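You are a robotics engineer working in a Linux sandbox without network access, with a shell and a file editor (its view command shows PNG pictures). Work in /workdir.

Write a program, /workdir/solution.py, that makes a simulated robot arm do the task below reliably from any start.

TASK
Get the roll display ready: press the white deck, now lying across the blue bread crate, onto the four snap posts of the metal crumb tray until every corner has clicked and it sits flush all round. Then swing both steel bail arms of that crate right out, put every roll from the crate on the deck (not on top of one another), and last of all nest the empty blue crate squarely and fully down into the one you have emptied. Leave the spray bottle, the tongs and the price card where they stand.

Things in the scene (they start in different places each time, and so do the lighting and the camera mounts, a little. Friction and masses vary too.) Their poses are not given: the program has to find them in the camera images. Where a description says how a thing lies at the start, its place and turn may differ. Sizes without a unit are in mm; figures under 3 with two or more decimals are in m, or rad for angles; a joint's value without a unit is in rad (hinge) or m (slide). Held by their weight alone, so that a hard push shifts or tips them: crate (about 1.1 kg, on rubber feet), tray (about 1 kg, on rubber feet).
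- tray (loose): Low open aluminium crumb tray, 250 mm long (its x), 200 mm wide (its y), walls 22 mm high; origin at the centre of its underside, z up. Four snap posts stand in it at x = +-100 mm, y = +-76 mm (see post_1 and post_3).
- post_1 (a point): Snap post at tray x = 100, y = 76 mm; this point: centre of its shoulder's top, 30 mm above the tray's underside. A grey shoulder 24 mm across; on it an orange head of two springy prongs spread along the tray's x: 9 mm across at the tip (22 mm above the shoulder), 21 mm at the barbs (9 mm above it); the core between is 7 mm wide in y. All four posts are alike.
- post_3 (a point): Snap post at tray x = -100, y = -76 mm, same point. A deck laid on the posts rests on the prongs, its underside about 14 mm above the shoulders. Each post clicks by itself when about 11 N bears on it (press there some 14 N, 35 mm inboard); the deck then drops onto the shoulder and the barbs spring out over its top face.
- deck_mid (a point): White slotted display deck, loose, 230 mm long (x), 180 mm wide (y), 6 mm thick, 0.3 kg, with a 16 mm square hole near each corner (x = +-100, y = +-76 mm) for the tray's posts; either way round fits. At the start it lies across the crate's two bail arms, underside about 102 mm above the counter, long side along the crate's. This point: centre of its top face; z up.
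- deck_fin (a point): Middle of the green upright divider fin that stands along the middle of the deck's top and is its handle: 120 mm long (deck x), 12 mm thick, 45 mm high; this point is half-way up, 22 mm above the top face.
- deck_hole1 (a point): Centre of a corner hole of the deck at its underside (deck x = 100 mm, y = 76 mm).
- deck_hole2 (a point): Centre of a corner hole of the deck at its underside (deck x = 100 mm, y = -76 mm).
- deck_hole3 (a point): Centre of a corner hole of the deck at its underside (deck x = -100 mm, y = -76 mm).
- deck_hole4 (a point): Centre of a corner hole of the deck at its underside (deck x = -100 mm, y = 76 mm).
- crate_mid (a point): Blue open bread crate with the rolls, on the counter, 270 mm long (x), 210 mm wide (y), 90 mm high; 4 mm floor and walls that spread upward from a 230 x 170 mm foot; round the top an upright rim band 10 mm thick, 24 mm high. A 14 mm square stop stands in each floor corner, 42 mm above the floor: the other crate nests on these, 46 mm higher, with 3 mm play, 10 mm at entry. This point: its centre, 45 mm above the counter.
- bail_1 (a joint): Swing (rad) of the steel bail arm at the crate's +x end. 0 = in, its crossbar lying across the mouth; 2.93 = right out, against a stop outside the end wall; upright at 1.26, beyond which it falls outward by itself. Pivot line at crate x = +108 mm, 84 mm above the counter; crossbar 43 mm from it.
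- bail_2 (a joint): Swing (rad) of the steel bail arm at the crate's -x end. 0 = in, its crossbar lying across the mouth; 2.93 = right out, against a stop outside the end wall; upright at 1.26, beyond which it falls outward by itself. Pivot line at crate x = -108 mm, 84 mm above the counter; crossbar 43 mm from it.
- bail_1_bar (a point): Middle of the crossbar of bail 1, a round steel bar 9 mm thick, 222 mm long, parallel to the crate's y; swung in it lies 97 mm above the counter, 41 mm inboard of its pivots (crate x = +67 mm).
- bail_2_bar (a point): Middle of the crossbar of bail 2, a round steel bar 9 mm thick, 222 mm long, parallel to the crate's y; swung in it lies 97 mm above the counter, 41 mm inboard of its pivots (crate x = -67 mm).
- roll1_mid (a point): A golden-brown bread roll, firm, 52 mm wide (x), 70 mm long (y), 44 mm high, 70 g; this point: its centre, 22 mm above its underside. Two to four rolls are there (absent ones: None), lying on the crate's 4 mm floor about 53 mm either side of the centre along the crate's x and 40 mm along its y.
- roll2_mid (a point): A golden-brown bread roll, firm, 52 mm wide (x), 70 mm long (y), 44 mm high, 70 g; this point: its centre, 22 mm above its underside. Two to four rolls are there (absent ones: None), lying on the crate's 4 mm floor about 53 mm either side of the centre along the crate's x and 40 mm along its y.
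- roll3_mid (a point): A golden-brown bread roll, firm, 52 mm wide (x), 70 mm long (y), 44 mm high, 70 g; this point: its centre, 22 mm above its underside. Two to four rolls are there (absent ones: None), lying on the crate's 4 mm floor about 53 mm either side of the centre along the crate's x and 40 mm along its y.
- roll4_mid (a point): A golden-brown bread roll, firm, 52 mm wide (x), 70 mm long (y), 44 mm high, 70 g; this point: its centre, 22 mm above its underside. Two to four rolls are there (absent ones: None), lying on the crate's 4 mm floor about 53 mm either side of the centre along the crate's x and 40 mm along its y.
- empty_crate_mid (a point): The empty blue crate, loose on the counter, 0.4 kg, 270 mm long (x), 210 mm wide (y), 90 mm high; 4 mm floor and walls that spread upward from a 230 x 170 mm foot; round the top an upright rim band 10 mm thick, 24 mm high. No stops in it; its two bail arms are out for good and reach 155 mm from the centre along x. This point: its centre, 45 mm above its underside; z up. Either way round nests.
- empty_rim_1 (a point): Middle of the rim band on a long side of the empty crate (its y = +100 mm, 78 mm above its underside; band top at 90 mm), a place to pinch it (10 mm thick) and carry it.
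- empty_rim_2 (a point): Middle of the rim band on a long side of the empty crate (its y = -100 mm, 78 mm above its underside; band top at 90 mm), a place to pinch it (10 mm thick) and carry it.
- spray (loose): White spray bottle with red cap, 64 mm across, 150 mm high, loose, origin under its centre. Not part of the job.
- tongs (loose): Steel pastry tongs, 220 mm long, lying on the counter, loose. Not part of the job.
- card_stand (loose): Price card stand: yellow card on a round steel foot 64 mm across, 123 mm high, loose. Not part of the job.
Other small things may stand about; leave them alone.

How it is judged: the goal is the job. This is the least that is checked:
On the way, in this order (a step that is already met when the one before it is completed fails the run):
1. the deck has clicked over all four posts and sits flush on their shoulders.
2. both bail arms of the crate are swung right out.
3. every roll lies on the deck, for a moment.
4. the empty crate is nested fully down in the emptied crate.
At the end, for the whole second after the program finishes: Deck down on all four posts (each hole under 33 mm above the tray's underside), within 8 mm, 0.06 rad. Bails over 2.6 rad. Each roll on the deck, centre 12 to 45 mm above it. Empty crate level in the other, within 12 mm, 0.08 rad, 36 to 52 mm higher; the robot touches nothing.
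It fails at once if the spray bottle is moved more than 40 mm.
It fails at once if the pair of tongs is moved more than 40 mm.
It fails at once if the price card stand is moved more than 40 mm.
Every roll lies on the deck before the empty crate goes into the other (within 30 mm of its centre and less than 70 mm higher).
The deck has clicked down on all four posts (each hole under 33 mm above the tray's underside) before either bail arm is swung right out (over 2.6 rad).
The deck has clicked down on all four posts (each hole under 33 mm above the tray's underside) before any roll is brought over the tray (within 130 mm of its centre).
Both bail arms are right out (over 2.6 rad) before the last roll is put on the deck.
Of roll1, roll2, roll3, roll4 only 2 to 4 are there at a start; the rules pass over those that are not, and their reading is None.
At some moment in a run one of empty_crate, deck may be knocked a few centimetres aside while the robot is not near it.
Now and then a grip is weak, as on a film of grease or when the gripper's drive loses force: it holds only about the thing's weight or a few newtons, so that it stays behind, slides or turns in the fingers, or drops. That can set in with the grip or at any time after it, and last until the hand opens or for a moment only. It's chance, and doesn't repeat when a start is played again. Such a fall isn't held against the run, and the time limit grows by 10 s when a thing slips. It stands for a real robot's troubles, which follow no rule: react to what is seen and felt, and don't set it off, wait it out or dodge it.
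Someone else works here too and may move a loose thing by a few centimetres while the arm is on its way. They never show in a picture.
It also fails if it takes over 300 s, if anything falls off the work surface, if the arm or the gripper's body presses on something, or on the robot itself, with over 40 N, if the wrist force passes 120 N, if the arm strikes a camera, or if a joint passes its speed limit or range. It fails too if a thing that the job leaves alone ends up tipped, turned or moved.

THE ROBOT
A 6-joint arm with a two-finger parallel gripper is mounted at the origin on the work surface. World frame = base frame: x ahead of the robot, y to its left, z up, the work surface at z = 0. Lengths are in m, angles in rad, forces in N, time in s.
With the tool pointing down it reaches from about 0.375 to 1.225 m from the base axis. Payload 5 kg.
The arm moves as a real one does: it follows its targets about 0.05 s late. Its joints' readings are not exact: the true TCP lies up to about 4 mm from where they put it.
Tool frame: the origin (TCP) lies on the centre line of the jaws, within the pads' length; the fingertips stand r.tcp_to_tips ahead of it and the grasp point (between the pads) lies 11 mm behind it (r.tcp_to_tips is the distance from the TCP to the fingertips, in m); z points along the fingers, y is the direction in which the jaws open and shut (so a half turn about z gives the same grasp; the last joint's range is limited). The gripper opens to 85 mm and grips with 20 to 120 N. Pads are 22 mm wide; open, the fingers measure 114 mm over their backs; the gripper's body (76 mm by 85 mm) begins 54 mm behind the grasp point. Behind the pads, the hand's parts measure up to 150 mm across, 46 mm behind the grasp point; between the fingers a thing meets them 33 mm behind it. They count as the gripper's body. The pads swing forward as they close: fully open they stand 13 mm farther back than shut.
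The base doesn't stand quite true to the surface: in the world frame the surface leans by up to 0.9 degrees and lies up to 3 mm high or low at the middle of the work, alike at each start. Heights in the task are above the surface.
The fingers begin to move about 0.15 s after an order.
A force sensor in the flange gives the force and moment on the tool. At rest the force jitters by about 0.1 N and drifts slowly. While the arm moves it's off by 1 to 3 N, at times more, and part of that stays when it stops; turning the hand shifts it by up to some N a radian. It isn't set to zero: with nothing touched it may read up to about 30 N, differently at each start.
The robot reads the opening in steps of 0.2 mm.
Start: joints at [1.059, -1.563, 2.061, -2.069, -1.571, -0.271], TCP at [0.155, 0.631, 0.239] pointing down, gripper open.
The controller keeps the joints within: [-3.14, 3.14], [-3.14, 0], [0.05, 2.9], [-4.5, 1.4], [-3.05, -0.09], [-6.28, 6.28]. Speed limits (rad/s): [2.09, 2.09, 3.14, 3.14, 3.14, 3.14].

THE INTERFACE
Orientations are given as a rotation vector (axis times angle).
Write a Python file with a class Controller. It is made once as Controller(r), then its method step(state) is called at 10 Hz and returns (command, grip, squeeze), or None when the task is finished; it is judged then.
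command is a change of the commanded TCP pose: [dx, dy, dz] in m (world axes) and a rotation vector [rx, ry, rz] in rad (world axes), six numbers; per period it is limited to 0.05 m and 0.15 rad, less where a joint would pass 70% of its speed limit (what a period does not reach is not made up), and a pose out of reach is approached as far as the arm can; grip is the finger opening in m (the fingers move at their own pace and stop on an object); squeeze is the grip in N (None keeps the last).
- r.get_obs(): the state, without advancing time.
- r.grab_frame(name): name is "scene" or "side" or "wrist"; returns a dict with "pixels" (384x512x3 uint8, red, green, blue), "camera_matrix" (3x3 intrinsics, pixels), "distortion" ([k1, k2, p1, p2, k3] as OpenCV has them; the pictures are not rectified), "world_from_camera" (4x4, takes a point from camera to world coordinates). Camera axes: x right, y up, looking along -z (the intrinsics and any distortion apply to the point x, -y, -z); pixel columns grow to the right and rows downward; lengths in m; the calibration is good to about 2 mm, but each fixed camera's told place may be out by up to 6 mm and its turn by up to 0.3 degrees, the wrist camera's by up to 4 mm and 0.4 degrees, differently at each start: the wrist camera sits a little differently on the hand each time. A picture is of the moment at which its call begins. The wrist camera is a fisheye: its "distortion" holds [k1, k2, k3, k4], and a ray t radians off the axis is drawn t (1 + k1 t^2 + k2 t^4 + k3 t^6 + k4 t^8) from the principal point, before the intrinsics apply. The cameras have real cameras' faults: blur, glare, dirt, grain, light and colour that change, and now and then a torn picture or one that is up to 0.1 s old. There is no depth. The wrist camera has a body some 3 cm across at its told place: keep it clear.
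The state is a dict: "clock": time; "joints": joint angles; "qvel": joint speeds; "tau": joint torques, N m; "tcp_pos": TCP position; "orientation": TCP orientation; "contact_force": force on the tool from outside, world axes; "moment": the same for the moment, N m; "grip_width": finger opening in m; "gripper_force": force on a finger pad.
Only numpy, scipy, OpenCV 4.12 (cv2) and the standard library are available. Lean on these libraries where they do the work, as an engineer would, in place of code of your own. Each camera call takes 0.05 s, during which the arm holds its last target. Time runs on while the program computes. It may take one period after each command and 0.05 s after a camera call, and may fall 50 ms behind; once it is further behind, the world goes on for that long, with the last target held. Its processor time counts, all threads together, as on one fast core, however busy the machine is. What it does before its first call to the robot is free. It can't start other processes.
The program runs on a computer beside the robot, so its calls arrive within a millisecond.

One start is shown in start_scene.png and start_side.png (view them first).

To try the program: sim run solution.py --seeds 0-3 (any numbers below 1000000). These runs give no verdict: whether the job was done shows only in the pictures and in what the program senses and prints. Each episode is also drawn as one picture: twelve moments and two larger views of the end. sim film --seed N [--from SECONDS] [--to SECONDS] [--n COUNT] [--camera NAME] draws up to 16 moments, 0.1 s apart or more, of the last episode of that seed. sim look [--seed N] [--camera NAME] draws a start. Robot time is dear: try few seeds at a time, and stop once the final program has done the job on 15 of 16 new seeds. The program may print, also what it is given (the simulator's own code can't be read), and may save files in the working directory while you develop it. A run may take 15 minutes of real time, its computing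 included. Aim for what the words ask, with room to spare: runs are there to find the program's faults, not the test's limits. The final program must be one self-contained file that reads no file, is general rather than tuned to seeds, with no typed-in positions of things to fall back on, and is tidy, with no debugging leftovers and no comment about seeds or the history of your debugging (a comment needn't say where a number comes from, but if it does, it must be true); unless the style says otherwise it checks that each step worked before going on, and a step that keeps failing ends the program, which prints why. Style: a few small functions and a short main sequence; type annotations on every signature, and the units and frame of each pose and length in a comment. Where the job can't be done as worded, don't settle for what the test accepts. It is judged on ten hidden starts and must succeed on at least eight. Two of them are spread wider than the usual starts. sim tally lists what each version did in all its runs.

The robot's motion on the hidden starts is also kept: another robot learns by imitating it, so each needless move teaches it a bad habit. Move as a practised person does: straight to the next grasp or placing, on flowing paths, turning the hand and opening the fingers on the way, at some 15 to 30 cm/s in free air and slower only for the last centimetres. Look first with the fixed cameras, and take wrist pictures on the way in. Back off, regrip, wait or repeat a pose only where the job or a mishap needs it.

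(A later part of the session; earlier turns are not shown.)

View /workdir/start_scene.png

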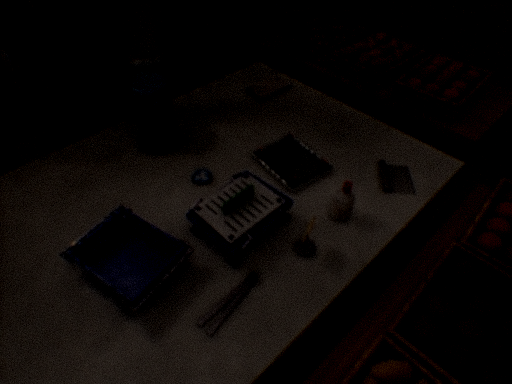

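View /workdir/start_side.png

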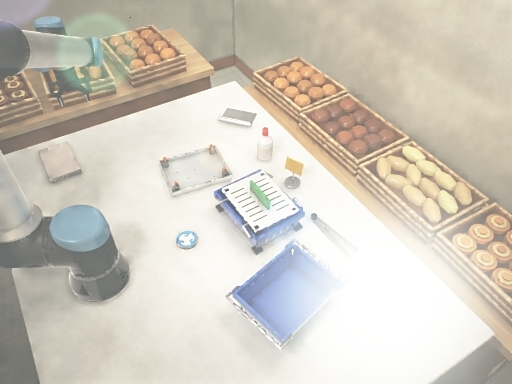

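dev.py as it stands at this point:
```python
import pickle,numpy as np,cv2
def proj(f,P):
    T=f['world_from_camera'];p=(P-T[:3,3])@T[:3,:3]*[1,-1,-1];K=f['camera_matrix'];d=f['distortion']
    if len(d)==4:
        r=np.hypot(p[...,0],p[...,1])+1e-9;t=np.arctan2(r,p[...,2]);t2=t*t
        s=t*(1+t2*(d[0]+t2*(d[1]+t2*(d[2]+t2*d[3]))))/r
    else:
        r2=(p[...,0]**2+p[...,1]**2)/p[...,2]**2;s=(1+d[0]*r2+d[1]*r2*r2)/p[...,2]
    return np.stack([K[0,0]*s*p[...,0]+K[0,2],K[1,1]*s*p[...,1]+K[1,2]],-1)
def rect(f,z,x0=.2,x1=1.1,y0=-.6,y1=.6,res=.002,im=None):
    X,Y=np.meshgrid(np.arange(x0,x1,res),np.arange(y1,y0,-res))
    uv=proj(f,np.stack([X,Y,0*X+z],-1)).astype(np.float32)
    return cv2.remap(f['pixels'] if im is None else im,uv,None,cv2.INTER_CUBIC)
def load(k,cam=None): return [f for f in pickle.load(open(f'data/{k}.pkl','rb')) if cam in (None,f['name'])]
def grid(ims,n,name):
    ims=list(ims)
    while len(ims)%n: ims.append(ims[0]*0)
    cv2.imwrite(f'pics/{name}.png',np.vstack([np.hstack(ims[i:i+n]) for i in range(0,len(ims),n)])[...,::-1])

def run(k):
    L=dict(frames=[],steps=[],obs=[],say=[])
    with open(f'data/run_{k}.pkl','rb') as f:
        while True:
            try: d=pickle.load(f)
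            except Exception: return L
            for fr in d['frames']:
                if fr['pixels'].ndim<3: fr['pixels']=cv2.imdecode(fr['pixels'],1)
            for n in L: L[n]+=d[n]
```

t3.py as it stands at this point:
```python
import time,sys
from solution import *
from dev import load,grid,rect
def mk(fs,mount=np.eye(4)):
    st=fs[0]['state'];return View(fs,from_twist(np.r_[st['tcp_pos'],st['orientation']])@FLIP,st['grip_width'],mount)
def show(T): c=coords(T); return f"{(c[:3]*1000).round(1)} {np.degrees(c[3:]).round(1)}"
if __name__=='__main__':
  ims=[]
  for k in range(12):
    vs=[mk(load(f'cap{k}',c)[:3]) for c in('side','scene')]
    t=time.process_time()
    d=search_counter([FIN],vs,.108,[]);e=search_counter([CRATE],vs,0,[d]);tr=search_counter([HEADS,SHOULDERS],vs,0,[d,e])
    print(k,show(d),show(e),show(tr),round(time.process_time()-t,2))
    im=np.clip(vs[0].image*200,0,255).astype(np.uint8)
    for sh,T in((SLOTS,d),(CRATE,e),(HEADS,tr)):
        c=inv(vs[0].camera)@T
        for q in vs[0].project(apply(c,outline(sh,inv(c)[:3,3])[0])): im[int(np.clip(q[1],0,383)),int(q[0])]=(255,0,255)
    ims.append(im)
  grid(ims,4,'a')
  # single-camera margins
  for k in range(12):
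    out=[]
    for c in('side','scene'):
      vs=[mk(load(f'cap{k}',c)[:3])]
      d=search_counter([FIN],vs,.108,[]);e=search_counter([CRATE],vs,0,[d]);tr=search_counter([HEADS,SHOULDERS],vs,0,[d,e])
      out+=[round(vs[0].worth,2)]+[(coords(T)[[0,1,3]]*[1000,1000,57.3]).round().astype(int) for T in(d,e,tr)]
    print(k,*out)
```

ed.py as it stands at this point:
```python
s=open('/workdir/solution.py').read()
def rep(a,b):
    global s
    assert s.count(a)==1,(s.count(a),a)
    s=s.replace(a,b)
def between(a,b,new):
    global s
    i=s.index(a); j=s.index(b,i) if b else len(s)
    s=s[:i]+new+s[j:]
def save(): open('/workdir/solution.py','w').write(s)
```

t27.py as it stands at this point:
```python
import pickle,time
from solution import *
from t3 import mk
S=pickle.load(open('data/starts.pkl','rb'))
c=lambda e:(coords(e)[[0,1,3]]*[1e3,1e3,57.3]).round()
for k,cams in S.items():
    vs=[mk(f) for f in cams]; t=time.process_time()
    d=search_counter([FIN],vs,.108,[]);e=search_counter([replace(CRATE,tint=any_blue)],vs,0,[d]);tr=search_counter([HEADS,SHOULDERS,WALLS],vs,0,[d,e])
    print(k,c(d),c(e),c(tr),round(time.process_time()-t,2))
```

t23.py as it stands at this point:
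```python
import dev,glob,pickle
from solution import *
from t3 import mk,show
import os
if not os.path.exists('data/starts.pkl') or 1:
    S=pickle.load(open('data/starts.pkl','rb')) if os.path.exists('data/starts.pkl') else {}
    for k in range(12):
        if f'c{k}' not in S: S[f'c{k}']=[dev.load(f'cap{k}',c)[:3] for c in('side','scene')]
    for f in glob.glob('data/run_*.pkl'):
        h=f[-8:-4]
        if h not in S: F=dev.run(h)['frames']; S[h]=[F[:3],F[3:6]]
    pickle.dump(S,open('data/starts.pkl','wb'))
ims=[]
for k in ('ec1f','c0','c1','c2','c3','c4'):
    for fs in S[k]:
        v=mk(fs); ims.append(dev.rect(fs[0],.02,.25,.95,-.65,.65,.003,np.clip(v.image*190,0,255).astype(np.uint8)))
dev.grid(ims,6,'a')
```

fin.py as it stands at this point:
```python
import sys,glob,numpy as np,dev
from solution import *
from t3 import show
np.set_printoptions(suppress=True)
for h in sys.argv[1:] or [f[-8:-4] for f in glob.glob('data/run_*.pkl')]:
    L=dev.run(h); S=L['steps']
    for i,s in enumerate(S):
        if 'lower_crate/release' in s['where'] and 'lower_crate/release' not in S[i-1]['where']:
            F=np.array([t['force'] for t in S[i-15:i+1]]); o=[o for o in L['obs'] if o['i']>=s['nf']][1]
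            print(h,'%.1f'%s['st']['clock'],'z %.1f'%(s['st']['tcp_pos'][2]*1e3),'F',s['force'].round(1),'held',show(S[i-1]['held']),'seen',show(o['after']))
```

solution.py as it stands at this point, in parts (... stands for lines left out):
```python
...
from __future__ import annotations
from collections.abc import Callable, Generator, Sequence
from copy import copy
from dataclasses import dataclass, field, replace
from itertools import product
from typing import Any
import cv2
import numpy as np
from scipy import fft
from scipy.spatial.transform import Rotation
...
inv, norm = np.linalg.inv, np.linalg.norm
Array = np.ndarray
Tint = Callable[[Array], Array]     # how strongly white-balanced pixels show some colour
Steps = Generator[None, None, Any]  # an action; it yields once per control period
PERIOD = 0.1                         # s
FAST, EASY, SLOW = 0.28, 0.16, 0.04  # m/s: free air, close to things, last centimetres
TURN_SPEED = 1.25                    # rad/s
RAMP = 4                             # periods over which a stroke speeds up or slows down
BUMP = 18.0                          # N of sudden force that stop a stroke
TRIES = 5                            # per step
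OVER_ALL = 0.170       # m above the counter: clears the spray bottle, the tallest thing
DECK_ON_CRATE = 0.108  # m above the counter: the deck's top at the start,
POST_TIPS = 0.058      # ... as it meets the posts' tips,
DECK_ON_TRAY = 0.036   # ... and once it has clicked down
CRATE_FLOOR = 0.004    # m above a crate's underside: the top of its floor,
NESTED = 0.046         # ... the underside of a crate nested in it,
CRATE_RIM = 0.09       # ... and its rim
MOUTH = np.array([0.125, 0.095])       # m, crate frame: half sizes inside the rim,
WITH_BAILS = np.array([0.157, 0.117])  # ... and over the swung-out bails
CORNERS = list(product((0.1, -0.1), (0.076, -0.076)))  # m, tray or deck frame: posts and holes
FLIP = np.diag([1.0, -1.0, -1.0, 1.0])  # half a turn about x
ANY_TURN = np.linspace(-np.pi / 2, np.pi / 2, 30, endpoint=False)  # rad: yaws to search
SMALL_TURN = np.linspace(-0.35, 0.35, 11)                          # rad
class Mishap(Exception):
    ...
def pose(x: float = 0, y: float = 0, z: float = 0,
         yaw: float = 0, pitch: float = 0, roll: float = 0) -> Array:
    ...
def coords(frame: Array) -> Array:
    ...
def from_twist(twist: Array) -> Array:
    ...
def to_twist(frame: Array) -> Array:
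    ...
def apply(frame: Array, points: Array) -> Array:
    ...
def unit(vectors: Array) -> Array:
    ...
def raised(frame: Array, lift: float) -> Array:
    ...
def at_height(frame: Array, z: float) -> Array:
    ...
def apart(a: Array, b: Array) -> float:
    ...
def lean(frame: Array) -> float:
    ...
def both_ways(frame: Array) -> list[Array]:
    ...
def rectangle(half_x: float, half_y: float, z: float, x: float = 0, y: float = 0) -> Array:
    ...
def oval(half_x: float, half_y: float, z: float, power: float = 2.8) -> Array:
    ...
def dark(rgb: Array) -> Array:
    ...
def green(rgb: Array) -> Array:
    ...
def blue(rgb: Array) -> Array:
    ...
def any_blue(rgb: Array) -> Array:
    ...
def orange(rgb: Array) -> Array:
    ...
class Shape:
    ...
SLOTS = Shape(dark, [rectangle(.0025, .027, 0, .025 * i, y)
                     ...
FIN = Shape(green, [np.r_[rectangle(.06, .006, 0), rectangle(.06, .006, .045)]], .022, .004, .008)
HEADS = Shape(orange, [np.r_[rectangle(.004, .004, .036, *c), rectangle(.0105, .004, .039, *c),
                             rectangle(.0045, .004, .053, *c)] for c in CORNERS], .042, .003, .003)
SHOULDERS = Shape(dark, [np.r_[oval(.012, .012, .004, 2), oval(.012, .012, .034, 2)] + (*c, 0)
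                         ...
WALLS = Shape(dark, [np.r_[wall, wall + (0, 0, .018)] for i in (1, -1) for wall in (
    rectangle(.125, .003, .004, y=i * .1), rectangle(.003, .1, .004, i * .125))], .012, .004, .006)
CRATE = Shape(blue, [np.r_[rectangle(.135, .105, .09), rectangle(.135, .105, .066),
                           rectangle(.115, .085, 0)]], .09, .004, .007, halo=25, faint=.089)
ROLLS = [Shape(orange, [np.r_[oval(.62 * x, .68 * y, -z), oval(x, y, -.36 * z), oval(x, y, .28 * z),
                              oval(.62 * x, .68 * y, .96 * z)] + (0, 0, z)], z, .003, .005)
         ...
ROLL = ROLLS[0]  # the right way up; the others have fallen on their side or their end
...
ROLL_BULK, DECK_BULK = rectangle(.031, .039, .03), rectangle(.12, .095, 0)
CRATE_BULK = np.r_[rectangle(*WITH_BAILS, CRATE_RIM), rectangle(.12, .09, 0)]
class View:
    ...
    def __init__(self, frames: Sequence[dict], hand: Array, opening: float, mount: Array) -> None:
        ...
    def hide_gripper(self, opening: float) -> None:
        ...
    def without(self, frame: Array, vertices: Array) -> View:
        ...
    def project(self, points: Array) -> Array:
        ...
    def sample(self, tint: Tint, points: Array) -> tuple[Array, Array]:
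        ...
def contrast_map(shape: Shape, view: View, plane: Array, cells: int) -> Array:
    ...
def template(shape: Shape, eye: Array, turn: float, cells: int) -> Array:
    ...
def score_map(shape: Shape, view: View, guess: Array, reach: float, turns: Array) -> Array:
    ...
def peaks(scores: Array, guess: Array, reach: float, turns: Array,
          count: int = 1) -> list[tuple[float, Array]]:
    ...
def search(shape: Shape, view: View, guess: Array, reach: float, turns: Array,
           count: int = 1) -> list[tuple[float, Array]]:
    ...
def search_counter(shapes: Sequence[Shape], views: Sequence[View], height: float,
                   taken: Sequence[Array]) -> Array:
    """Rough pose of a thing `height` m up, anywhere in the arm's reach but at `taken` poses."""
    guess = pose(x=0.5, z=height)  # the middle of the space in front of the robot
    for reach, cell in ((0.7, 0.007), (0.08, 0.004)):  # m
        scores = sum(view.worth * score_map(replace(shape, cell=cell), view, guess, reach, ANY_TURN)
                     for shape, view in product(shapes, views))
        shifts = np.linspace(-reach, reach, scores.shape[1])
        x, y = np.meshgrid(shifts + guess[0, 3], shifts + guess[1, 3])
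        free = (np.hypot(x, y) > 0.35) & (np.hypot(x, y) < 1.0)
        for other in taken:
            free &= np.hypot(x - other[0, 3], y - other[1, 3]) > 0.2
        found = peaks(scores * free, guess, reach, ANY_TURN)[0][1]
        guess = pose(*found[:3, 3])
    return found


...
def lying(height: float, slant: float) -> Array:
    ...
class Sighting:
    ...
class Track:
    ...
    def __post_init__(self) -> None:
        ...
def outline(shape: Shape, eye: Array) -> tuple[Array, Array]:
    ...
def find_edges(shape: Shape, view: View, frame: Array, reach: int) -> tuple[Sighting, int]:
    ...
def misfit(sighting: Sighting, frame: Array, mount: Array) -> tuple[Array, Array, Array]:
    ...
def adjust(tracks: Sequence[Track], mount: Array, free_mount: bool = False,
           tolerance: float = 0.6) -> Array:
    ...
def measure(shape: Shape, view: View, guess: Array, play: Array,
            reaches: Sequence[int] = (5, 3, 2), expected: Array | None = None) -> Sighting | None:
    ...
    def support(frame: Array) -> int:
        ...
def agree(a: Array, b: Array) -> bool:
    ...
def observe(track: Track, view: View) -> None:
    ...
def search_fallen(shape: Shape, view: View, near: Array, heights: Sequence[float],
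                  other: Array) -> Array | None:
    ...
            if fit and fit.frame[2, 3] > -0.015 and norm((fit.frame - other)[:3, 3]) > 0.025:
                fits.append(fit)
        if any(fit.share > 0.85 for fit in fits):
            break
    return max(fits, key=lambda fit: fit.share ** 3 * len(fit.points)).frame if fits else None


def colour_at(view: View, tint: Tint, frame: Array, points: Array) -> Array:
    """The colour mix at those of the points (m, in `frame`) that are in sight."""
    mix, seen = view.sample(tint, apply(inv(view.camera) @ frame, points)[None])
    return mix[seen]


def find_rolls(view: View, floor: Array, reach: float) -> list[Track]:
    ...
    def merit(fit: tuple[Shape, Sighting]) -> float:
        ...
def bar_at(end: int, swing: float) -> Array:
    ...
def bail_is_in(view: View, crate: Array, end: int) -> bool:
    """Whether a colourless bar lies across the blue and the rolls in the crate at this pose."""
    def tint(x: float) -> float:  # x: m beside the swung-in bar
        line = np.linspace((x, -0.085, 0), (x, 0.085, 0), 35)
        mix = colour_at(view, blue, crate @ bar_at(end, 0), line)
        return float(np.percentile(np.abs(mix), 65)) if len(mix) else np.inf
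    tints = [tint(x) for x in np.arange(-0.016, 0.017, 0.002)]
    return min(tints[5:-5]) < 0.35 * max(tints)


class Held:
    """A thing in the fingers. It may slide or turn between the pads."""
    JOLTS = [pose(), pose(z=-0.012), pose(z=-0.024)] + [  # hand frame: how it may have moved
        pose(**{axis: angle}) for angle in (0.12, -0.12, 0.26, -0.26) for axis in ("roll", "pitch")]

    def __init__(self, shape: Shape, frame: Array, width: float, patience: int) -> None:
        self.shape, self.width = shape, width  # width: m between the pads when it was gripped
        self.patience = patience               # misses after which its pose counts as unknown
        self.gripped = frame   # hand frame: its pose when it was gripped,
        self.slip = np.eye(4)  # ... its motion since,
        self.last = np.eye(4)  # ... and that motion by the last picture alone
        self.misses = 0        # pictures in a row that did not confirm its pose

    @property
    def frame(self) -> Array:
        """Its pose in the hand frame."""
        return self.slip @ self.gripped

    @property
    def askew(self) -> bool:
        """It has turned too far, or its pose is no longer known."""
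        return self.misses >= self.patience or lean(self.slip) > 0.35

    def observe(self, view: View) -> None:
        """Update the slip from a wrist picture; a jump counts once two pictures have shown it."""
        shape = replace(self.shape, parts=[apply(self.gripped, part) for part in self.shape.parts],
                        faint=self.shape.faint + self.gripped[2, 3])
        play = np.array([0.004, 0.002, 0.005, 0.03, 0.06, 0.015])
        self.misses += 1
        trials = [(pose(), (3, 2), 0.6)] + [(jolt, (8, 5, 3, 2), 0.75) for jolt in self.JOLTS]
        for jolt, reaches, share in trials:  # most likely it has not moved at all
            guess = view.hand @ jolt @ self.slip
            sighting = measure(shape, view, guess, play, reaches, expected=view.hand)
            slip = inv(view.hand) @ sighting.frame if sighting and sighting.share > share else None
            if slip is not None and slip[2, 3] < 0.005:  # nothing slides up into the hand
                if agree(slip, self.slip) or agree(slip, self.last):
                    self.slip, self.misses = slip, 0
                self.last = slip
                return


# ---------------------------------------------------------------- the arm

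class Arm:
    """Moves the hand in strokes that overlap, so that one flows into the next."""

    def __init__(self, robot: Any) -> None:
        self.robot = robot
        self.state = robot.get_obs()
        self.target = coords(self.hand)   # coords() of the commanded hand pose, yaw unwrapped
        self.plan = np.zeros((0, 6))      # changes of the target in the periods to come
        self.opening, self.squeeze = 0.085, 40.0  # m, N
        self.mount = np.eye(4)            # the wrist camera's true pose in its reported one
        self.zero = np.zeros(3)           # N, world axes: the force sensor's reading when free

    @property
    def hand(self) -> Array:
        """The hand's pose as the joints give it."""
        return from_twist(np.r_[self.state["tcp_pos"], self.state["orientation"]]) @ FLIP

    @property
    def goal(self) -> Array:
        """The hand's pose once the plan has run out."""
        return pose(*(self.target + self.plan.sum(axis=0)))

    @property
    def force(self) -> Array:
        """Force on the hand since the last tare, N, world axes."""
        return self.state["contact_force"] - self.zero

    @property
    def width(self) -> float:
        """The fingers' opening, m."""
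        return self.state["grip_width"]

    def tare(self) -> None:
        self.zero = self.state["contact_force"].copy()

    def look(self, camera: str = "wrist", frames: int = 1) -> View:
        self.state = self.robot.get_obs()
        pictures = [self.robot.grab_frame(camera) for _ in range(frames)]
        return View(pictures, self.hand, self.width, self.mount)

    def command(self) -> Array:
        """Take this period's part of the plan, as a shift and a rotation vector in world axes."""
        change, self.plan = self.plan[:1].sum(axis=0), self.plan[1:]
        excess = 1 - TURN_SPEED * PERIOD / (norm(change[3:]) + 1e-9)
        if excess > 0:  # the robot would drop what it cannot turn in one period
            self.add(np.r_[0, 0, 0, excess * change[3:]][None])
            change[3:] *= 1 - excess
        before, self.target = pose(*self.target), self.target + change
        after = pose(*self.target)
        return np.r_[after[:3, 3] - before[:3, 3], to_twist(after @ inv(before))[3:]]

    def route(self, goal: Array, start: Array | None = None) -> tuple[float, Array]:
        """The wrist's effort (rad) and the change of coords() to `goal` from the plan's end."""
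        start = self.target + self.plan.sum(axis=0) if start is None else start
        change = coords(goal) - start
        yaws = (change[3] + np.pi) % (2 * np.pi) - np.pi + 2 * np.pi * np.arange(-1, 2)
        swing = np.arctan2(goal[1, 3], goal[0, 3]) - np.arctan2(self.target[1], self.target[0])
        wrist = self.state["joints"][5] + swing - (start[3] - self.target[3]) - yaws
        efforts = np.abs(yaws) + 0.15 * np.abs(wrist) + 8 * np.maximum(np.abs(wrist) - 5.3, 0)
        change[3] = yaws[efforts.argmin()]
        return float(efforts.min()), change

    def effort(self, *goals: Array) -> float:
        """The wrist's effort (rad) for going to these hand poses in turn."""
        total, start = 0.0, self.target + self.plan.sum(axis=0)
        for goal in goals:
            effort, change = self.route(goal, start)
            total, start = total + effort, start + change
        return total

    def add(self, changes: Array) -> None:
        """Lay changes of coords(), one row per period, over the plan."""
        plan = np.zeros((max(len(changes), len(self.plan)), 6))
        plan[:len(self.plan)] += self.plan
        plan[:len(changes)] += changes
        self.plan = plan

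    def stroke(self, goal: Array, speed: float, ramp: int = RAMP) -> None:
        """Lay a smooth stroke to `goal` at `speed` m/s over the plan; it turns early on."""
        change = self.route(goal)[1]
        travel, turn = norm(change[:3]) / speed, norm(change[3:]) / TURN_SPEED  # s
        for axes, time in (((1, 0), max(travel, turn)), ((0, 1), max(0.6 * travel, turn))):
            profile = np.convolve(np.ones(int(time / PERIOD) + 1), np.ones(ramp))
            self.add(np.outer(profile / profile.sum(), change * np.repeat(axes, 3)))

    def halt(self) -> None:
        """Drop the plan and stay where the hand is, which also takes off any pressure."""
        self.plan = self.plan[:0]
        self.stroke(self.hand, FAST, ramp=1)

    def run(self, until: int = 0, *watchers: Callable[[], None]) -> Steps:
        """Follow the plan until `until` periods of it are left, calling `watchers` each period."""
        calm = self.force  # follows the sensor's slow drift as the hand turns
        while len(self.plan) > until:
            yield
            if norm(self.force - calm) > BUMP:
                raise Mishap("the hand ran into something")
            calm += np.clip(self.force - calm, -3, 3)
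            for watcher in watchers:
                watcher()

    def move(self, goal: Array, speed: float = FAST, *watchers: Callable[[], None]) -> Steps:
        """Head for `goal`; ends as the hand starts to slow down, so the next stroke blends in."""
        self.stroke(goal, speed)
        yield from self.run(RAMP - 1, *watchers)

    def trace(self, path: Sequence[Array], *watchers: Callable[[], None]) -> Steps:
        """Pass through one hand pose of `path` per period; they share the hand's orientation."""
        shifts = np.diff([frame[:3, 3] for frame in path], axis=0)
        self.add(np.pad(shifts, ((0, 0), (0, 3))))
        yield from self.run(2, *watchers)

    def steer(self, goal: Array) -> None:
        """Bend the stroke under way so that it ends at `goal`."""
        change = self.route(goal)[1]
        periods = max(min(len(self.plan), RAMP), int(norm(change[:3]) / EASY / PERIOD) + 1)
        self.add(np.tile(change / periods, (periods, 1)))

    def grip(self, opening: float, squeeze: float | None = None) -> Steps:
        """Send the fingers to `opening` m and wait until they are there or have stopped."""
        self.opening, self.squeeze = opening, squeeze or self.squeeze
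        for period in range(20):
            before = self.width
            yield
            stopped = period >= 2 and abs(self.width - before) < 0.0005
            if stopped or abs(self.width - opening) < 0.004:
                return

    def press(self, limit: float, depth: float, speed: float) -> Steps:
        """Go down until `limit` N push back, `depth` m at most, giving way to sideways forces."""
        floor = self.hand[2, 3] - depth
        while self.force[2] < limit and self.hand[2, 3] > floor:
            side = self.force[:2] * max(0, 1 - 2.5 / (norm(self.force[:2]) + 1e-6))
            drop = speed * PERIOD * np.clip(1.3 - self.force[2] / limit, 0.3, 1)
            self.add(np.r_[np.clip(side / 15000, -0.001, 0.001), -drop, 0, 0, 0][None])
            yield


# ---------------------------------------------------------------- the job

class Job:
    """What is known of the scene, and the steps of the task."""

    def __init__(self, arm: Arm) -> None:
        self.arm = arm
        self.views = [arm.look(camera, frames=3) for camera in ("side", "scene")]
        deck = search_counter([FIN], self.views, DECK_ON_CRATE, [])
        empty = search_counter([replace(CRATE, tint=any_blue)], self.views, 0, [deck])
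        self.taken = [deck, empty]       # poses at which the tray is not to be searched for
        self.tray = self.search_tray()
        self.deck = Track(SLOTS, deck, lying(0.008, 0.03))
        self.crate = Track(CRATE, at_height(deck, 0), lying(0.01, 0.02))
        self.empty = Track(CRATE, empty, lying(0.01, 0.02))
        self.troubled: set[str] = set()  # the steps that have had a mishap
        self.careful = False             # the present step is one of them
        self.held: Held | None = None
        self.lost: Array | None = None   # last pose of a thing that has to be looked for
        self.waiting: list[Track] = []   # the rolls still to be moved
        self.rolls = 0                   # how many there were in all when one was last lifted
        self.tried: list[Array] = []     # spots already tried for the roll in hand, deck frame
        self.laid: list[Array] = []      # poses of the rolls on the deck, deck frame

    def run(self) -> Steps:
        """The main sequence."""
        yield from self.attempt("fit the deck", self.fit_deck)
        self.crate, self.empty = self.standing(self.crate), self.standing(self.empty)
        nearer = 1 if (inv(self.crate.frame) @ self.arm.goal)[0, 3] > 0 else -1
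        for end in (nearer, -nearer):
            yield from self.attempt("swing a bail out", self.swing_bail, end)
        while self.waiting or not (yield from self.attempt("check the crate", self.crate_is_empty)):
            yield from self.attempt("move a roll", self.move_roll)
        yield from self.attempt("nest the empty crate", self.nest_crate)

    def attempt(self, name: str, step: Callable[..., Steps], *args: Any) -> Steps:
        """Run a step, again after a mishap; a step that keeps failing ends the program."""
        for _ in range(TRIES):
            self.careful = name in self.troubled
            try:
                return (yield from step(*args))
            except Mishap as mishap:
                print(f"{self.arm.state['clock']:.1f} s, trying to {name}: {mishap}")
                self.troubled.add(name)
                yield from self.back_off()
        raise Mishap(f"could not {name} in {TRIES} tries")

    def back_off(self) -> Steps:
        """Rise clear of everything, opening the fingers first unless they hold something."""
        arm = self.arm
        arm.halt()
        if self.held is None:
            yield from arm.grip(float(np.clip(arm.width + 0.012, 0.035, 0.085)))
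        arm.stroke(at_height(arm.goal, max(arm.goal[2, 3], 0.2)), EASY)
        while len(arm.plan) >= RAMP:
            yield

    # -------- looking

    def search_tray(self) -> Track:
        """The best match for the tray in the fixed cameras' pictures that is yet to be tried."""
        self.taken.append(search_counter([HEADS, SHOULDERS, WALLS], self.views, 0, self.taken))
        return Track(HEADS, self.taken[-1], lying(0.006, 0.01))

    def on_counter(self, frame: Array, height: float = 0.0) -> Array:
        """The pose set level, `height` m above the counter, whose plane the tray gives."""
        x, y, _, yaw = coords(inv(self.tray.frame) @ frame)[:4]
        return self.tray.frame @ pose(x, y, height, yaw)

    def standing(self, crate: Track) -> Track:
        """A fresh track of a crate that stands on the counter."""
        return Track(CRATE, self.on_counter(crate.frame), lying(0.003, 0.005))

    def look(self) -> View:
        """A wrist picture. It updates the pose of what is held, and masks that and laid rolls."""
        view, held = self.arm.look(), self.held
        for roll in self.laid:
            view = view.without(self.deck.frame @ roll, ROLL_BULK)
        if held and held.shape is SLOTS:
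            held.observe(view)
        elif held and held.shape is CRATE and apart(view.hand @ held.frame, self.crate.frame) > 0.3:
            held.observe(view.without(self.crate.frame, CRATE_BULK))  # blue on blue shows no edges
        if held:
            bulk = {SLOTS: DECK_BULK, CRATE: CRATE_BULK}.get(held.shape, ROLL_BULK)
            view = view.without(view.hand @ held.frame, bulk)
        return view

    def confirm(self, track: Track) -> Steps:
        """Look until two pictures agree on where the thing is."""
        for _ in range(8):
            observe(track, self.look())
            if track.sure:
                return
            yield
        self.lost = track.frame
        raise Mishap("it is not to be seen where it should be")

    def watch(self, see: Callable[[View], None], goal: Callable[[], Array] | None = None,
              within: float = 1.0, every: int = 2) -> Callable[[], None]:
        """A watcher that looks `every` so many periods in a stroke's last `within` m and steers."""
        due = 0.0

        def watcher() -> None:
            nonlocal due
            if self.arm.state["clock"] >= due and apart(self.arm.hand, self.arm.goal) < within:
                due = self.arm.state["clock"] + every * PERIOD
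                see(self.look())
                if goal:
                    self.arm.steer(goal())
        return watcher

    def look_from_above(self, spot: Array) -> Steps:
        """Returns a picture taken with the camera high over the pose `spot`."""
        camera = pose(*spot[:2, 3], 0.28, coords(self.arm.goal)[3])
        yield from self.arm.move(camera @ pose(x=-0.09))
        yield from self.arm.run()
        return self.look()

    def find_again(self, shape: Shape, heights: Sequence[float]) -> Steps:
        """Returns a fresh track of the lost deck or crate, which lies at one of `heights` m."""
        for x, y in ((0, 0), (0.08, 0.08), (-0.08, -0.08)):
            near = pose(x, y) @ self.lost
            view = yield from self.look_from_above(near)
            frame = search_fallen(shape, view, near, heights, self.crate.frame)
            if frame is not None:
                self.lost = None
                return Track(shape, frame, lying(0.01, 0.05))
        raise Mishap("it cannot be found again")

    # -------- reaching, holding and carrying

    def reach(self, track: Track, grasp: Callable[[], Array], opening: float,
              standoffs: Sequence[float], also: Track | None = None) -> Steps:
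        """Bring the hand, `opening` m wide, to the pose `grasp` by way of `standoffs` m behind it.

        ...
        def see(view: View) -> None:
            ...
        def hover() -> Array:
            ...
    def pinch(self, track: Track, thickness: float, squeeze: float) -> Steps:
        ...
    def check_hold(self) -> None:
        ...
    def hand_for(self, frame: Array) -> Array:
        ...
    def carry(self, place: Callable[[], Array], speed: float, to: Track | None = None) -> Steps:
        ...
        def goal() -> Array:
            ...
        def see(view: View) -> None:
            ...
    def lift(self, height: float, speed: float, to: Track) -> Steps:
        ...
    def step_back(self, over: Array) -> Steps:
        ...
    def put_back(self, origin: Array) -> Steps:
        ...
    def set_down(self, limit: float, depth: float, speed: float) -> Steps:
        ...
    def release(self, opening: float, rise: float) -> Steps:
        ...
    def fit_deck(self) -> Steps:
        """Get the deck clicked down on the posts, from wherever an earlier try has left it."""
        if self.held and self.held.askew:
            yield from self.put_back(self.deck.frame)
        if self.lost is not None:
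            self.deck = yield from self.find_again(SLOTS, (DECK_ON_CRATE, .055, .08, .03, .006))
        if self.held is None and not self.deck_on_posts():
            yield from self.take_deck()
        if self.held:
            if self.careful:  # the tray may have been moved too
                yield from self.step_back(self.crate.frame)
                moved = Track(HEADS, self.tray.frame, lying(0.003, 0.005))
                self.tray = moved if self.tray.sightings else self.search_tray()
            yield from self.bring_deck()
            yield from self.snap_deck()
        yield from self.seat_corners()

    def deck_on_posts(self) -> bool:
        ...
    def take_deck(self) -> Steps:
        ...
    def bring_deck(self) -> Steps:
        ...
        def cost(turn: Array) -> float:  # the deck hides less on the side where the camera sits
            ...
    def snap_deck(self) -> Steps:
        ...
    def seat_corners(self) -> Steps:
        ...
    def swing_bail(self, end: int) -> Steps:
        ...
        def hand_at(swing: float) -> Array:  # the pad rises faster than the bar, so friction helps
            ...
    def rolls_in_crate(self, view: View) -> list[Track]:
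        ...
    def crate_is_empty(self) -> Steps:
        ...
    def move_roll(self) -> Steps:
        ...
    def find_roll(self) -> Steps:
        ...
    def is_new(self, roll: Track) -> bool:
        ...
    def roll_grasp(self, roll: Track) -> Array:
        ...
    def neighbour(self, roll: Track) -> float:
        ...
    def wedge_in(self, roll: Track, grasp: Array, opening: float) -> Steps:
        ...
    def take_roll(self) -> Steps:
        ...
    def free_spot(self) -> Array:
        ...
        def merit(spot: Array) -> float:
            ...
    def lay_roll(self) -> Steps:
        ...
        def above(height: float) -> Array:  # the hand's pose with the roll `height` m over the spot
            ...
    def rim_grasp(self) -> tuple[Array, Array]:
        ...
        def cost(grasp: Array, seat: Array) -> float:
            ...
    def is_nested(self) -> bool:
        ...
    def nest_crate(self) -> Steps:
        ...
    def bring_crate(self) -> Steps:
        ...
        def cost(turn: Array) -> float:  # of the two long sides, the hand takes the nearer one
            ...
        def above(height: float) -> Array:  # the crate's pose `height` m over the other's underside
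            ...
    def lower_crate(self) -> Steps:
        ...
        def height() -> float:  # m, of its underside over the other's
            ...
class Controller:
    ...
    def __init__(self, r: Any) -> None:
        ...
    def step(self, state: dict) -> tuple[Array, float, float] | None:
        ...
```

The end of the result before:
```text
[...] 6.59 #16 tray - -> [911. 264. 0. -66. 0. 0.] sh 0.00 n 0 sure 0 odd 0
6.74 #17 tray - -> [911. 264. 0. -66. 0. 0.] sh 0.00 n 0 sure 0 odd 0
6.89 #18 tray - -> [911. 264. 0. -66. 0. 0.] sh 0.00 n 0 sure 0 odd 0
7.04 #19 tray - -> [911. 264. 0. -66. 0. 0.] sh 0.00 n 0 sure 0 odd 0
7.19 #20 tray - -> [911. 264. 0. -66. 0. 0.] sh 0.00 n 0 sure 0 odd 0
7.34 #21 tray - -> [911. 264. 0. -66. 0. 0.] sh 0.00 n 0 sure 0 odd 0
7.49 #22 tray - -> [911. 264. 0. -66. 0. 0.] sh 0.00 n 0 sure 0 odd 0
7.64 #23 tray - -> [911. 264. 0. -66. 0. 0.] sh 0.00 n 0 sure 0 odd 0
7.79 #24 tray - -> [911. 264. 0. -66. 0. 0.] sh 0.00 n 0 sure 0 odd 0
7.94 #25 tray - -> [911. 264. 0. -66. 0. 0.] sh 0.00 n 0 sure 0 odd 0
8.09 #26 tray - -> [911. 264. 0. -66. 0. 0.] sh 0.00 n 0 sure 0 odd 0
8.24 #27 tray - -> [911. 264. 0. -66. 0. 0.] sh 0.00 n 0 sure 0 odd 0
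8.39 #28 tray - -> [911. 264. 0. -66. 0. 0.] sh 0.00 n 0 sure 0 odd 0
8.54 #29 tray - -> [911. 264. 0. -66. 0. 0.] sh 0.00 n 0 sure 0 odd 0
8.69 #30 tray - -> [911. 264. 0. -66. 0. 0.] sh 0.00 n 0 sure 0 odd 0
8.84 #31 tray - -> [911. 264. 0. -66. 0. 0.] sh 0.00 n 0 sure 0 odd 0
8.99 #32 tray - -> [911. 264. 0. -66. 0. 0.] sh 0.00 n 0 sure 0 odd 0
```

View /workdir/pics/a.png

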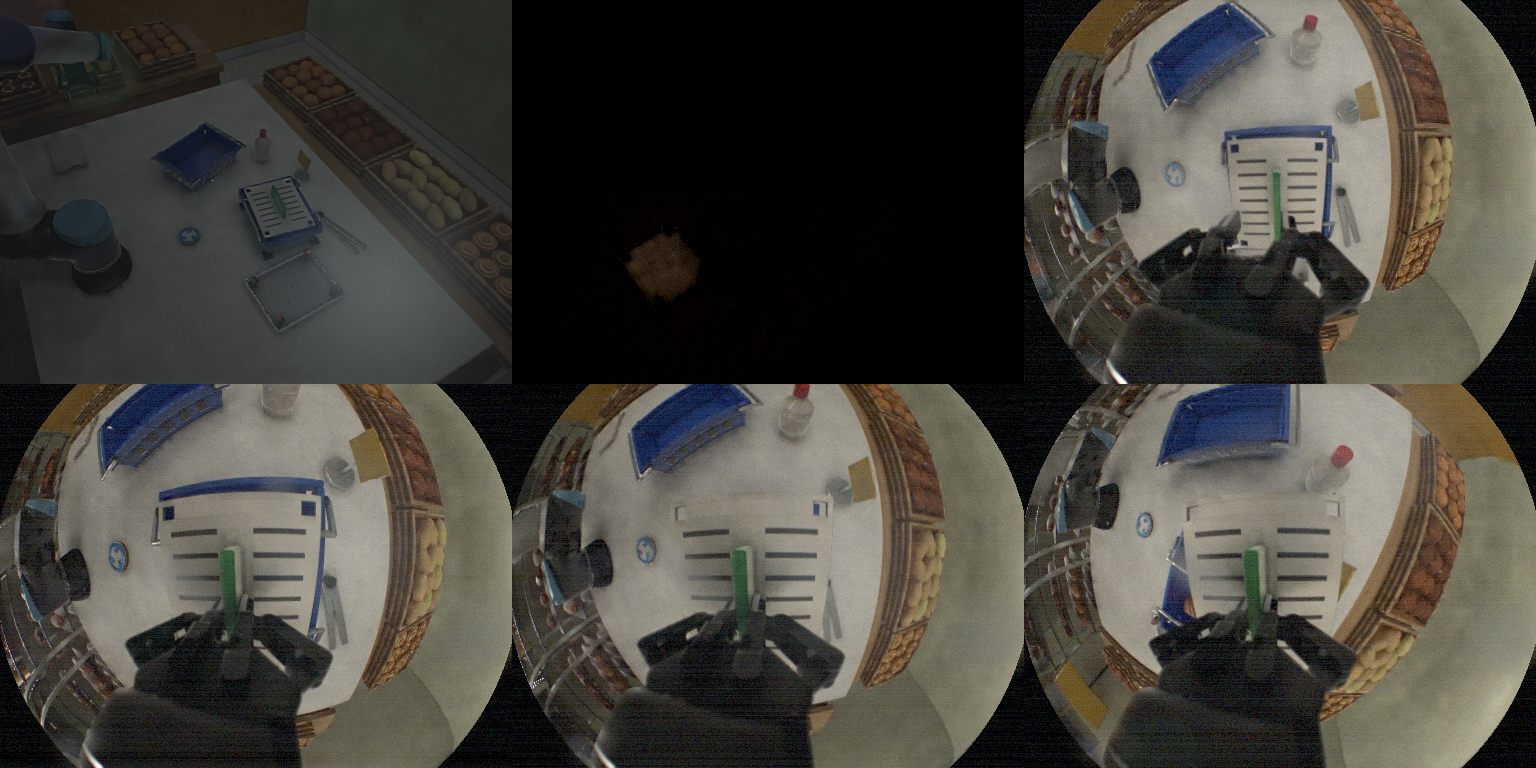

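```bash
cd /workdir && python3 t23.py; cat > t29.py <<'E'
import dev,glob,pickle,time
from solution import *
from t3 import mk,show
np.set_printoptions(suppress=True,linewidth=200)
S=pickle.load(open('data/starts.pkl','rb'))
guess=pose(x=.5);reach=.7; R={}
for k,cams in S.items():
    vs=[mk(f) for f in cams]
    d=search_counter([FIN],vs,.108,[]);e=search_counter([replace(CRATE,tint=any_blue)],vs,0,[d])
    M={};E={}
    for n,sh in dict(H=HEADS,S=SHOULDERS,W=WALLS).items():
        sh=replace(sh,cell=.007)
        M[n]=[score_map(sh,v,guess,reach,ANY_TURN) for v in vs]
        E[n]=[np.sqrt(np.maximum(cv2.blur(contrast_map(sh,v,guess@pose(z=sh.level),100)**2,(37,37)),0)) for v in vs]
    shifts=np.linspace(-reach,reach,201); x,y=np.meshgrid(shifts+.5,shifts)
    free=(np.hypot(x,y)>.35)&(np.hypot(x,y)<1)
    for o in(d,e): free&=np.hypot(x-o[0,3],y-o[1,3])>.2
    f=lambda eps,p=1:sum(v.worth*M[n][i]/(E[n][i]+eps)**p for n in M for i,v in enumerate(vs))
    out=[];true=None
    for name,sc in (('e.05',f(.05)),('plain',f(1,0)),('e.02',f(.02)),('e.1',f(.1)),('e.2',f(.2))):
        b=(sc*free).max(0); r,c=np.unravel_index(b.argmax(),b.shape)
        if true is None: true=(x[r,c],y[r,c])
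        near=np.hypot(x-true[0],y-true[1]); R.setdefault(name,[]).append(b[near<.02].max()/b[near>.05].max())
        out.append(f"{name} {R[name][-1]:.2f}")
    print(k,np.round(true,2),[round(v.worth,2) for v in vs],*out)
for n in R: print(n,np.sort(R[n])[:6].round(2),np.mean(R[n]).round(2))
E
python3 t29.py | tail -16
```

```text
527b [ 0.49 -0.26] [0.91, 0.76] e.05 1.04 plain 2.24 e.02 0.50 e.1 1.60 e.2 1.90
3a95 [ 0.53 -0.32] [0.75, 0.68] e.05 1.41 plain 2.15 e.02 0.80 e.1 1.71 e.2 1.84
387f [0.39 0.41] [0.72, 0.38] e.05 1.03 plain 1.77 e.02 0.52 e.1 1.39 e.2 1.63
b8ec [ 0.58 -0.27] [0.89, 0.17] e.05 1.07 plain 1.70 e.02 0.81 e.1 1.36 e.2 1.62
9063 [0.53 0.69] [0.92, 0.05] e.05 1.00 plain 0.24 e.02 1.01 e.1 0.87 e.2 0.62
1291 [0.7  0.67] [0.89, 0.38] e.05 1.08 plain 0.46 e.02 1.38 e.1 0.81 e.2 0.66
2f19 [ 0.51 -0.41] [0.71, 0.79] e.05 1.63 plain 2.28 e.02 1.52 e.1 1.73 e.2 1.82
8fb2 [0.7 0.7] [0.77, 0.0] e.05 1.19 plain 0.42 e.02 1.25 e.1 1.07 e.2 0.86
3b37 [0.49 0.36] [0.74, 0.63] e.05 1.06 plain 1.28 e.02 0.86 e.1 1.16 e.2 1.21
84ce [0.49 0.34] [0.9, 0.85] e.05 1.10 plain 1.97 e.02 0.80 e.1 1.49 e.2 1.87
0cd8 [0.42 0.37] [0.92, 0.09] e.05 1.08 plain 1.89 e.02 0.69 e.1 1.47 e.2 1.86
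e.05 [1.   1.02 1.02 1.03 1.04 1.05] 1.23
plain [0.18 0.21 0.24 0.25 0.27 0.31] 1.58
e.02 [0.5  0.5  0.51 0.52 0.58 0.63] 0.94
e.1 [0.7  0.78 0.81 0.81 0.87 0.87] 1.42
e.2 [0.42 0.45 0.6  0.62 0.64 0.66] 1.54
```

```bash
cd /workdir && cat > t30.py <<'E'
import dev,glob,pickle,time
from solution import *
from t3 import mk,show
np.set_printoptions(suppress=True,linewidth=200)
S=pickle.load(open('data/starts.pkl','rb'))
guess=pose(x=.5);reach=.7; D={}
for k,cams in S.items():
    vs=[mk(f) for f in cams]
    d=search_counter([FIN],vs,.108,[]);e=search_counter([replace(CRATE,tint=any_blue)],vs,0,[d])
    tr=search_counter([HEADS,SHOULDERS,WALLS],vs,0,[d,e])
    if k=='8fb2': tr=pose(.47,-.37)
    M={}
    for n,sh in dict(H=HEADS,S=SHOULDERS,W=WALLS).items():
        M[n]=[np.float16(score_map(replace(sh,cell=.007),v,guess,reach,ANY_TURN)) for v in vs]
    shifts=np.linspace(-reach,reach,201); x,y=np.meshgrid(shifts+.5,shifts)
    free=(np.hypot(x,y)>.35)&(np.hypot(x,y)<1)
    for o in(d,e): free&=np.hypot(x-o[0,3],y-o[1,3])>.2
    P=np.stack([x,y,0*x],-1); rgb=[]
    for v in vs:
        px=v.project(apply(inv(v.camera),P)); rgb.append(cv2.remap(v.image,px,None,cv2.INTER_LINEAR))
    D[k]=dict(M=M,free=free,true=tr[:2,3],w=[v.worth for v in vs],rgb=rgb)
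q=D['8fb2']; ims=[np.uint8(np.clip(q['rgb'][0]*180,0,255))]
for n in 'HSW': ims.append(cv2.cvtColor(np.uint8(np.clip(np.float32(q['M'][n][0]).max(0)*q['free']*900,0,255)),cv2.COLOR_GRAY2RGB))
dev.grid([cv2.resize(i[::-1],None,fx=2,fy=2) for i in ims],4,'a')
res={}
for k,q in D.items():
    near=np.hypot(x-q['true'][0],y-q['true'][1]); w=q['w']
    H,Sh,W=(sum(w[i]*np.float32(q['M'][n][i]) for i in (0,1)) for n in 'HSW'); p=lambda a:np.maximum(a,0)
    wood=sum(w[i]*cv2.blur(np.float32(np.clip(orange(q['rgb'][i]),0,.15)),(37,37)) for i in(0,1))/sum(w)
    notc=sum(w[i]*cv2.blur(np.float32((orange(q['rgb'][i])>.1)|(q['rgb'][i].max(-1)<.3)),(37,37)) for i in(0,))/w[0]
    for name,sc in dict(plain=H+Sh+W,wood=(H+Sh+W)*p(1-wood/.06),notc=(H+Sh+W)*p(1-notc*2.5),prod=np.cbrt(p(H)*p(Sh)*p(W)),prodn=np.cbrt(p(H)*p(Sh)*p(W))*p(1-notc*2.5),sw=(Sh+W)*p(1-notc*2.5)).items():
        b=(sc*q['free']).max(0); res.setdefault(name,[]).append((round(float(b[near<.035].max()/b[near>.06].max()),2),k))
for n in res: print(n,sorted(res[n])[:6],np.mean([r[0] for r in res[n]]).round(2))
E
python3 t30.py
```

View /workdir/pics/a.png

```text
plain [(0.36, '8fb2'), (1.27, '3945'), (1.28, '3b37'), (1.38, 'ec1f'), (1.44, 'c8'), (1.48, '1291')] 1.88
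wood [(0.68, '8fb2'), (0.76, '3b37'), (0.77, '6a13'), (0.97, '2009'), (1.05, '3a95'), (1.19, 'd601')] 1.87
notc [(0.54, '8fb2'), (1.21, '3b37'), (1.27, '3945'), (1.44, 'c8'), (1.62, '1291'), (1.62, 'c5')] 1.99
prod [(0.29, '8fb2'), (0.9, '3945'), (1.15, '3b37'), (1.19, 'c5'), (1.25, 'e018'), (1.61, 'c2')] 2.08
prodn [(0.38, '8fb2'), (0.9, '3945'), (1.23, '3b37'), (1.47, 'c5'), (1.6, 'e018'), (1.71, '19e0')] 2.28
sw [(0.94, '8fb2'), (1.16, 'c5'), (1.18, 'e018'), (1.21, '3b37'), (1.32, '387f'), (1.34, '1291')] 1.89
```

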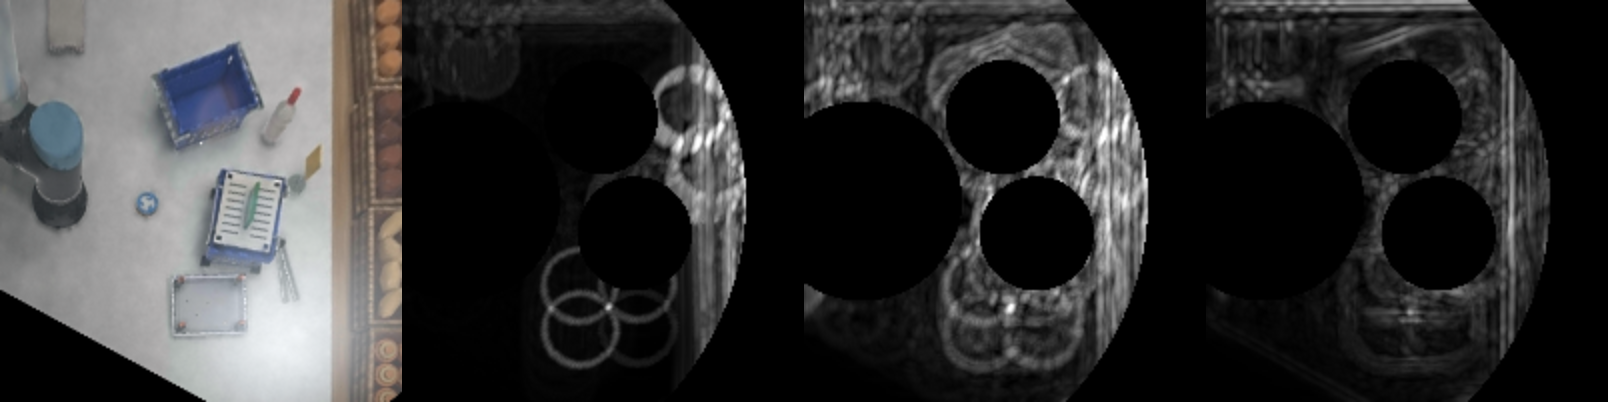

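```bash
cd /workdir && cat > t31.py <<'E'
import dev,glob,pickle,time
from solution import *
from t3 import mk,show
S=pickle.load(open('data/starts.pkl','rb'))
guess=pose(x=.5);reach=.7; res={}
shifts=np.linspace(-reach,reach,201); x,y=np.meshgrid(shifts+.5,shifts)
for k,cams in S.items():
    vs=[mk(f) for f in cams]
    d=search_counter([FIN],vs,.108,[]);e=search_counter([replace(CRATE,tint=any_blue)],vs,0,[d])
    tr=search_counter([HEADS,SHOULDERS,WALLS],vs,0,[d,e])
    if k=='8fb2': tr=pose(.525,-.37)
    H,Sh,W=(np.array([sum(v.worth*score_map(replace(sh,cell=.007,parts=[p]),v,guess,reach,ANY_TURN) for v in vs) for p in sh.parts]) for sh in (HEADS,SHOULDERS,WALLS))
    free=(np.hypot(x,y)>.35)&(np.hypot(x,y)<1)
    for o in(d,e): free&=np.hypot(x-o[0,3],y-o[1,3])>.2
    near=np.hypot(x-tr[0,3],y-tr[1,3]); lo=lambda a,n:np.sort(a,0)[:n].mean(0)
    for name,sc in dict(plain=(H+Sh+W).mean(0),min_each=lo(H,1)+lo(Sh,1)+lo(W,1),lo2_each=lo(H,2)+lo(Sh,2)+lo(W,2),min_HS=lo(H+Sh,1),min_HS_W=lo(H+Sh,1)+W.mean(0),minall=lo(H+Sh+W,1),minH=lo(H,1),minH2=2*lo(H,1)+lo(Sh,1)+lo(W,1),hs_each=lo(H,1)+lo(Sh,1)).items():
        b=(sc*free).max(0); res.setdefault(name,[]).append((round(float(b[near<.035].max()/b[near>.06].max()),2),k))
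for n in res: print(n,sorted(res[n])[:6],np.mean([r[0] for r in res[n]]).round(2))
E
python3 t31.py
```

```text
plain [(0.88, '8fb2'), (1.27, '3945'), (1.33, '3b37'), (1.34, 'ec1f'), (1.44, 'c8'), (1.57, '1291')] 1.86
min_each [(1.32, '8fb2'), (1.52, '3b37'), (1.61, '84ce'), (1.79, 'c5'), (1.85, '3945'), (1.85, 'c6')] 3.34
lo2_each [(1.11, '8fb2'), (1.72, '3945'), (1.84, '60c6'), (1.87, 'c5'), (1.9, '3b37'), (1.91, '387f')] 2.97
min_HS [(0.65, '3945'), (0.96, 'c6'), (1.1, 'b8ec'), (1.29, 'c0'), (1.3, '9063'), (1.33, '84ce')] 2.09
min_HS_W [(1.29, '8fb2'), (1.33, 'c6'), (1.56, '3b37'), (1.66, '3945'), (1.67, '387f'), (1.72, 'ec1f')] 2.49
minall [(1.2, '3945'), (1.27, '8fb2'), (1.54, 'c6'), (1.55, 'c5'), (1.55, 'ec1f'), (1.8, 'c3')] 2.52
minH [(0.21, '3945'), (0.44, '8fb2'), (0.54, '0ebe'), (0.75, 'b8ec'), (0.8, '9063'), (1.07, '19e0')] 1.77
minH2 [(0.91, '3945'), (1.2, '8fb2'), (1.59, '84ce'), (1.69, '60c6'), (1.96, '3b37'), (2.08, 'c5')] 3.46
hs_each [(0.6, '3945'), (1.22, '8fb2'), (1.27, 'c6'), (1.32, '84ce'), (1.39, 'c0'), (1.43, '9063')] 2.49
```

```bash
cd /workdir && cat > e8.py <<'E'
from ed import *
between('''    guess = pose(x=0.5, z=height)''','''        shifts = np.linspace(-reach, reach, scores.shape[1])''','''    def match(shape: Shape) -> Array:  # every part has to show, so the worst one counts
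        parts = [replace(shape, cell=cell, parts=[part]) for part in shape.parts]
        return np.min([sum(view.worth * score_map(part, view, guess, reach, ANY_TURN)
                           for view in views) for part in parts], axis=0)

    guess = pose(x=0.5, z=height)  # the middle of the space in front of the robot
    for reach, cell in ((0.7, 0.007), (0.08, 0.004)):  # m
        scores = sum(match(shape) for shape in shapes)
''')
between('''        self.views = [arm.look''','''        self.deck = Track(SLOTS, deck''','''        views = [arm.look(camera, frames=3) for camera in ("side", "scene")]
        deck = search_counter([FIN], views, DECK_ON_CRATE, [])
        empty = search_counter([replace(CRATE, tint=any_blue)], views, 0, [deck])
        tray = search_counter([HEADS, SHOULDERS, WALLS], views, 0, [deck, empty])
        self.tray = Track(HEADS, tray, lying(0.006, 0.01))
''')
between("    def search_tray","    def on_counter","")
rep('''                moved = Track(HEADS, self.tray.frame, lying(0.003, 0.005))
                self.tray = moved if self.tray.sightings else self.search_tray()
''','''                tray = self.tray.frame if self.tray.sightings else (yield from self.find_tray())
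                self.tray = Track(HEADS, tray, lying(0.003, 0.005))
''')
rep('''    # -------- reaching, holding''','''    def find_tray(self) -> Steps:
        """Turn on the spot until a wrist picture shows the posts; returns the tray's pose."""
        for _ in range(6):
            yield from self.arm.run()
            tray = search_ahead(self.look())
            if tray is not None:
                return tray
            self.arm.stroke(self.arm.goal @ pose(yaw=np.pi / 3), FAST)
        raise Mishap("the tray cannot be found")

    # -------- reaching, holding''')
rep('''def colour_at(''','''def search_ahead(view: View) -> Array | None:
    """Pose of the tray if its posts show on the counter ahead of the wrist camera."""
    tiles = [view.hand @ pose(x, y) for x, y in product((0.22, 0.37, 0.52), (-0.15, 0, 0.15))]
    found = [search(HEADS, view, pose(*tile[:2, 3]), 0.08, ANY_TURN)[0] for tile in tiles]
    for _, guess in sorted(found, key=lambda match: -match[0]):
        fit = measure(HEADS, view, guess, lying(0.006, 0.01))
        if fit and fit.share > 0.85 and len(fit.points) > 55:
            return fit.frame
    return None


def colour_at(''')
save()
E
python3 e8.py; awk 'length>100{print FNR": "$0}' solution.py; python3 t27.py | cut -c1-80 | tail -14; cat > t32.py <<'E'
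import dev,glob,time
from solution import *
from t3 import mk,show
np.set_printoptions(suppress=True)
for f in glob.glob('data/run_*.pkl'):
    h=f[-8:-4]; L=dev.run(h); prev=0; out=[]
    true=[o['after'] for o in L['obs'] if o['shape']=='tray']
    for s in L['steps']:
        fr=range(prev,s['nf']); prev=s['nf']
        if s['held'] is None or not('take_deck/lift' in s['where'] or h=='8fb2'): continue
        for i in fr:
            if s['st']['tcp_pos'][2]<.14 or (h=='8fb2' and i%5): continue
            v=mk([L['frames'][i]]); v=v.without(v.hand@s['held'],DECK_BULK); r=search_ahead(v)
            out.append('-' if r is None else '%d'%(1e3*min(apart(r,t) for t in true)))
    print(h,*out)
E
python3 t32.py
```

```text
0ebe [611. -40.  84.] [ 454. -294.  -30.] [528. 245.  -6.] 1.49
f79e [524. -15.  84.] [510. 353.  72.] [ 476. -378.    6.] 1.51
6a13 [514.  63. -90.] [416. 395. -78.] [ 458. -378.   -6.] 1.5
527b [496.   0. -90.] [517. 382.  24.] [ 490. -259.    0.] 1.53
3a95 [551. -77. -84.] [378. 291.  36.] [ 528. -322.    6.] 1.55
387f [535. -79.  84.] [ 479. -413.    0.] [391. 410.   6.] 1.54
b8ec [566.  69.  78.] [514. 385. -12.] [ 581. -265.    6.] 1.51
9063 [531. -88.  84.] [ 511. -395.  -12.] [490. 249.   6.] 1.61
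1291 [563.  69. -90.] [ 479. -371.   -6.] [427. 409.   0.] 1.67
2f19 [616. -98.  84.] [444. 431. -54.] [ 507. -409.    6.] 1.75
8fb2 [ 611. -114.   78.] [492. 293.  18.] [ 518. -365.    0.] 2.03
3b37 [597.   7. -90.] [ 472. -323.   18.] [493. 356.   0.] 2.61
84ce [517.  55. -90.] [ 510. -389.    0.] [494. 332.  -6.] 1.43
0cd8 [580.  46. -90.] [ 430. -362.  -78.] [416. 371.  -6.] 1.55
cfad 0
9063 -
0ebe
1291 0
2f19 0
f79e 0 -
6a13 -
8fb2 - - - - - - - - - - - - - - - - - - - - - - -
527b -
3b37 0
84ce -
3a95 0
387f 4
0cd8
b8ec 0
```

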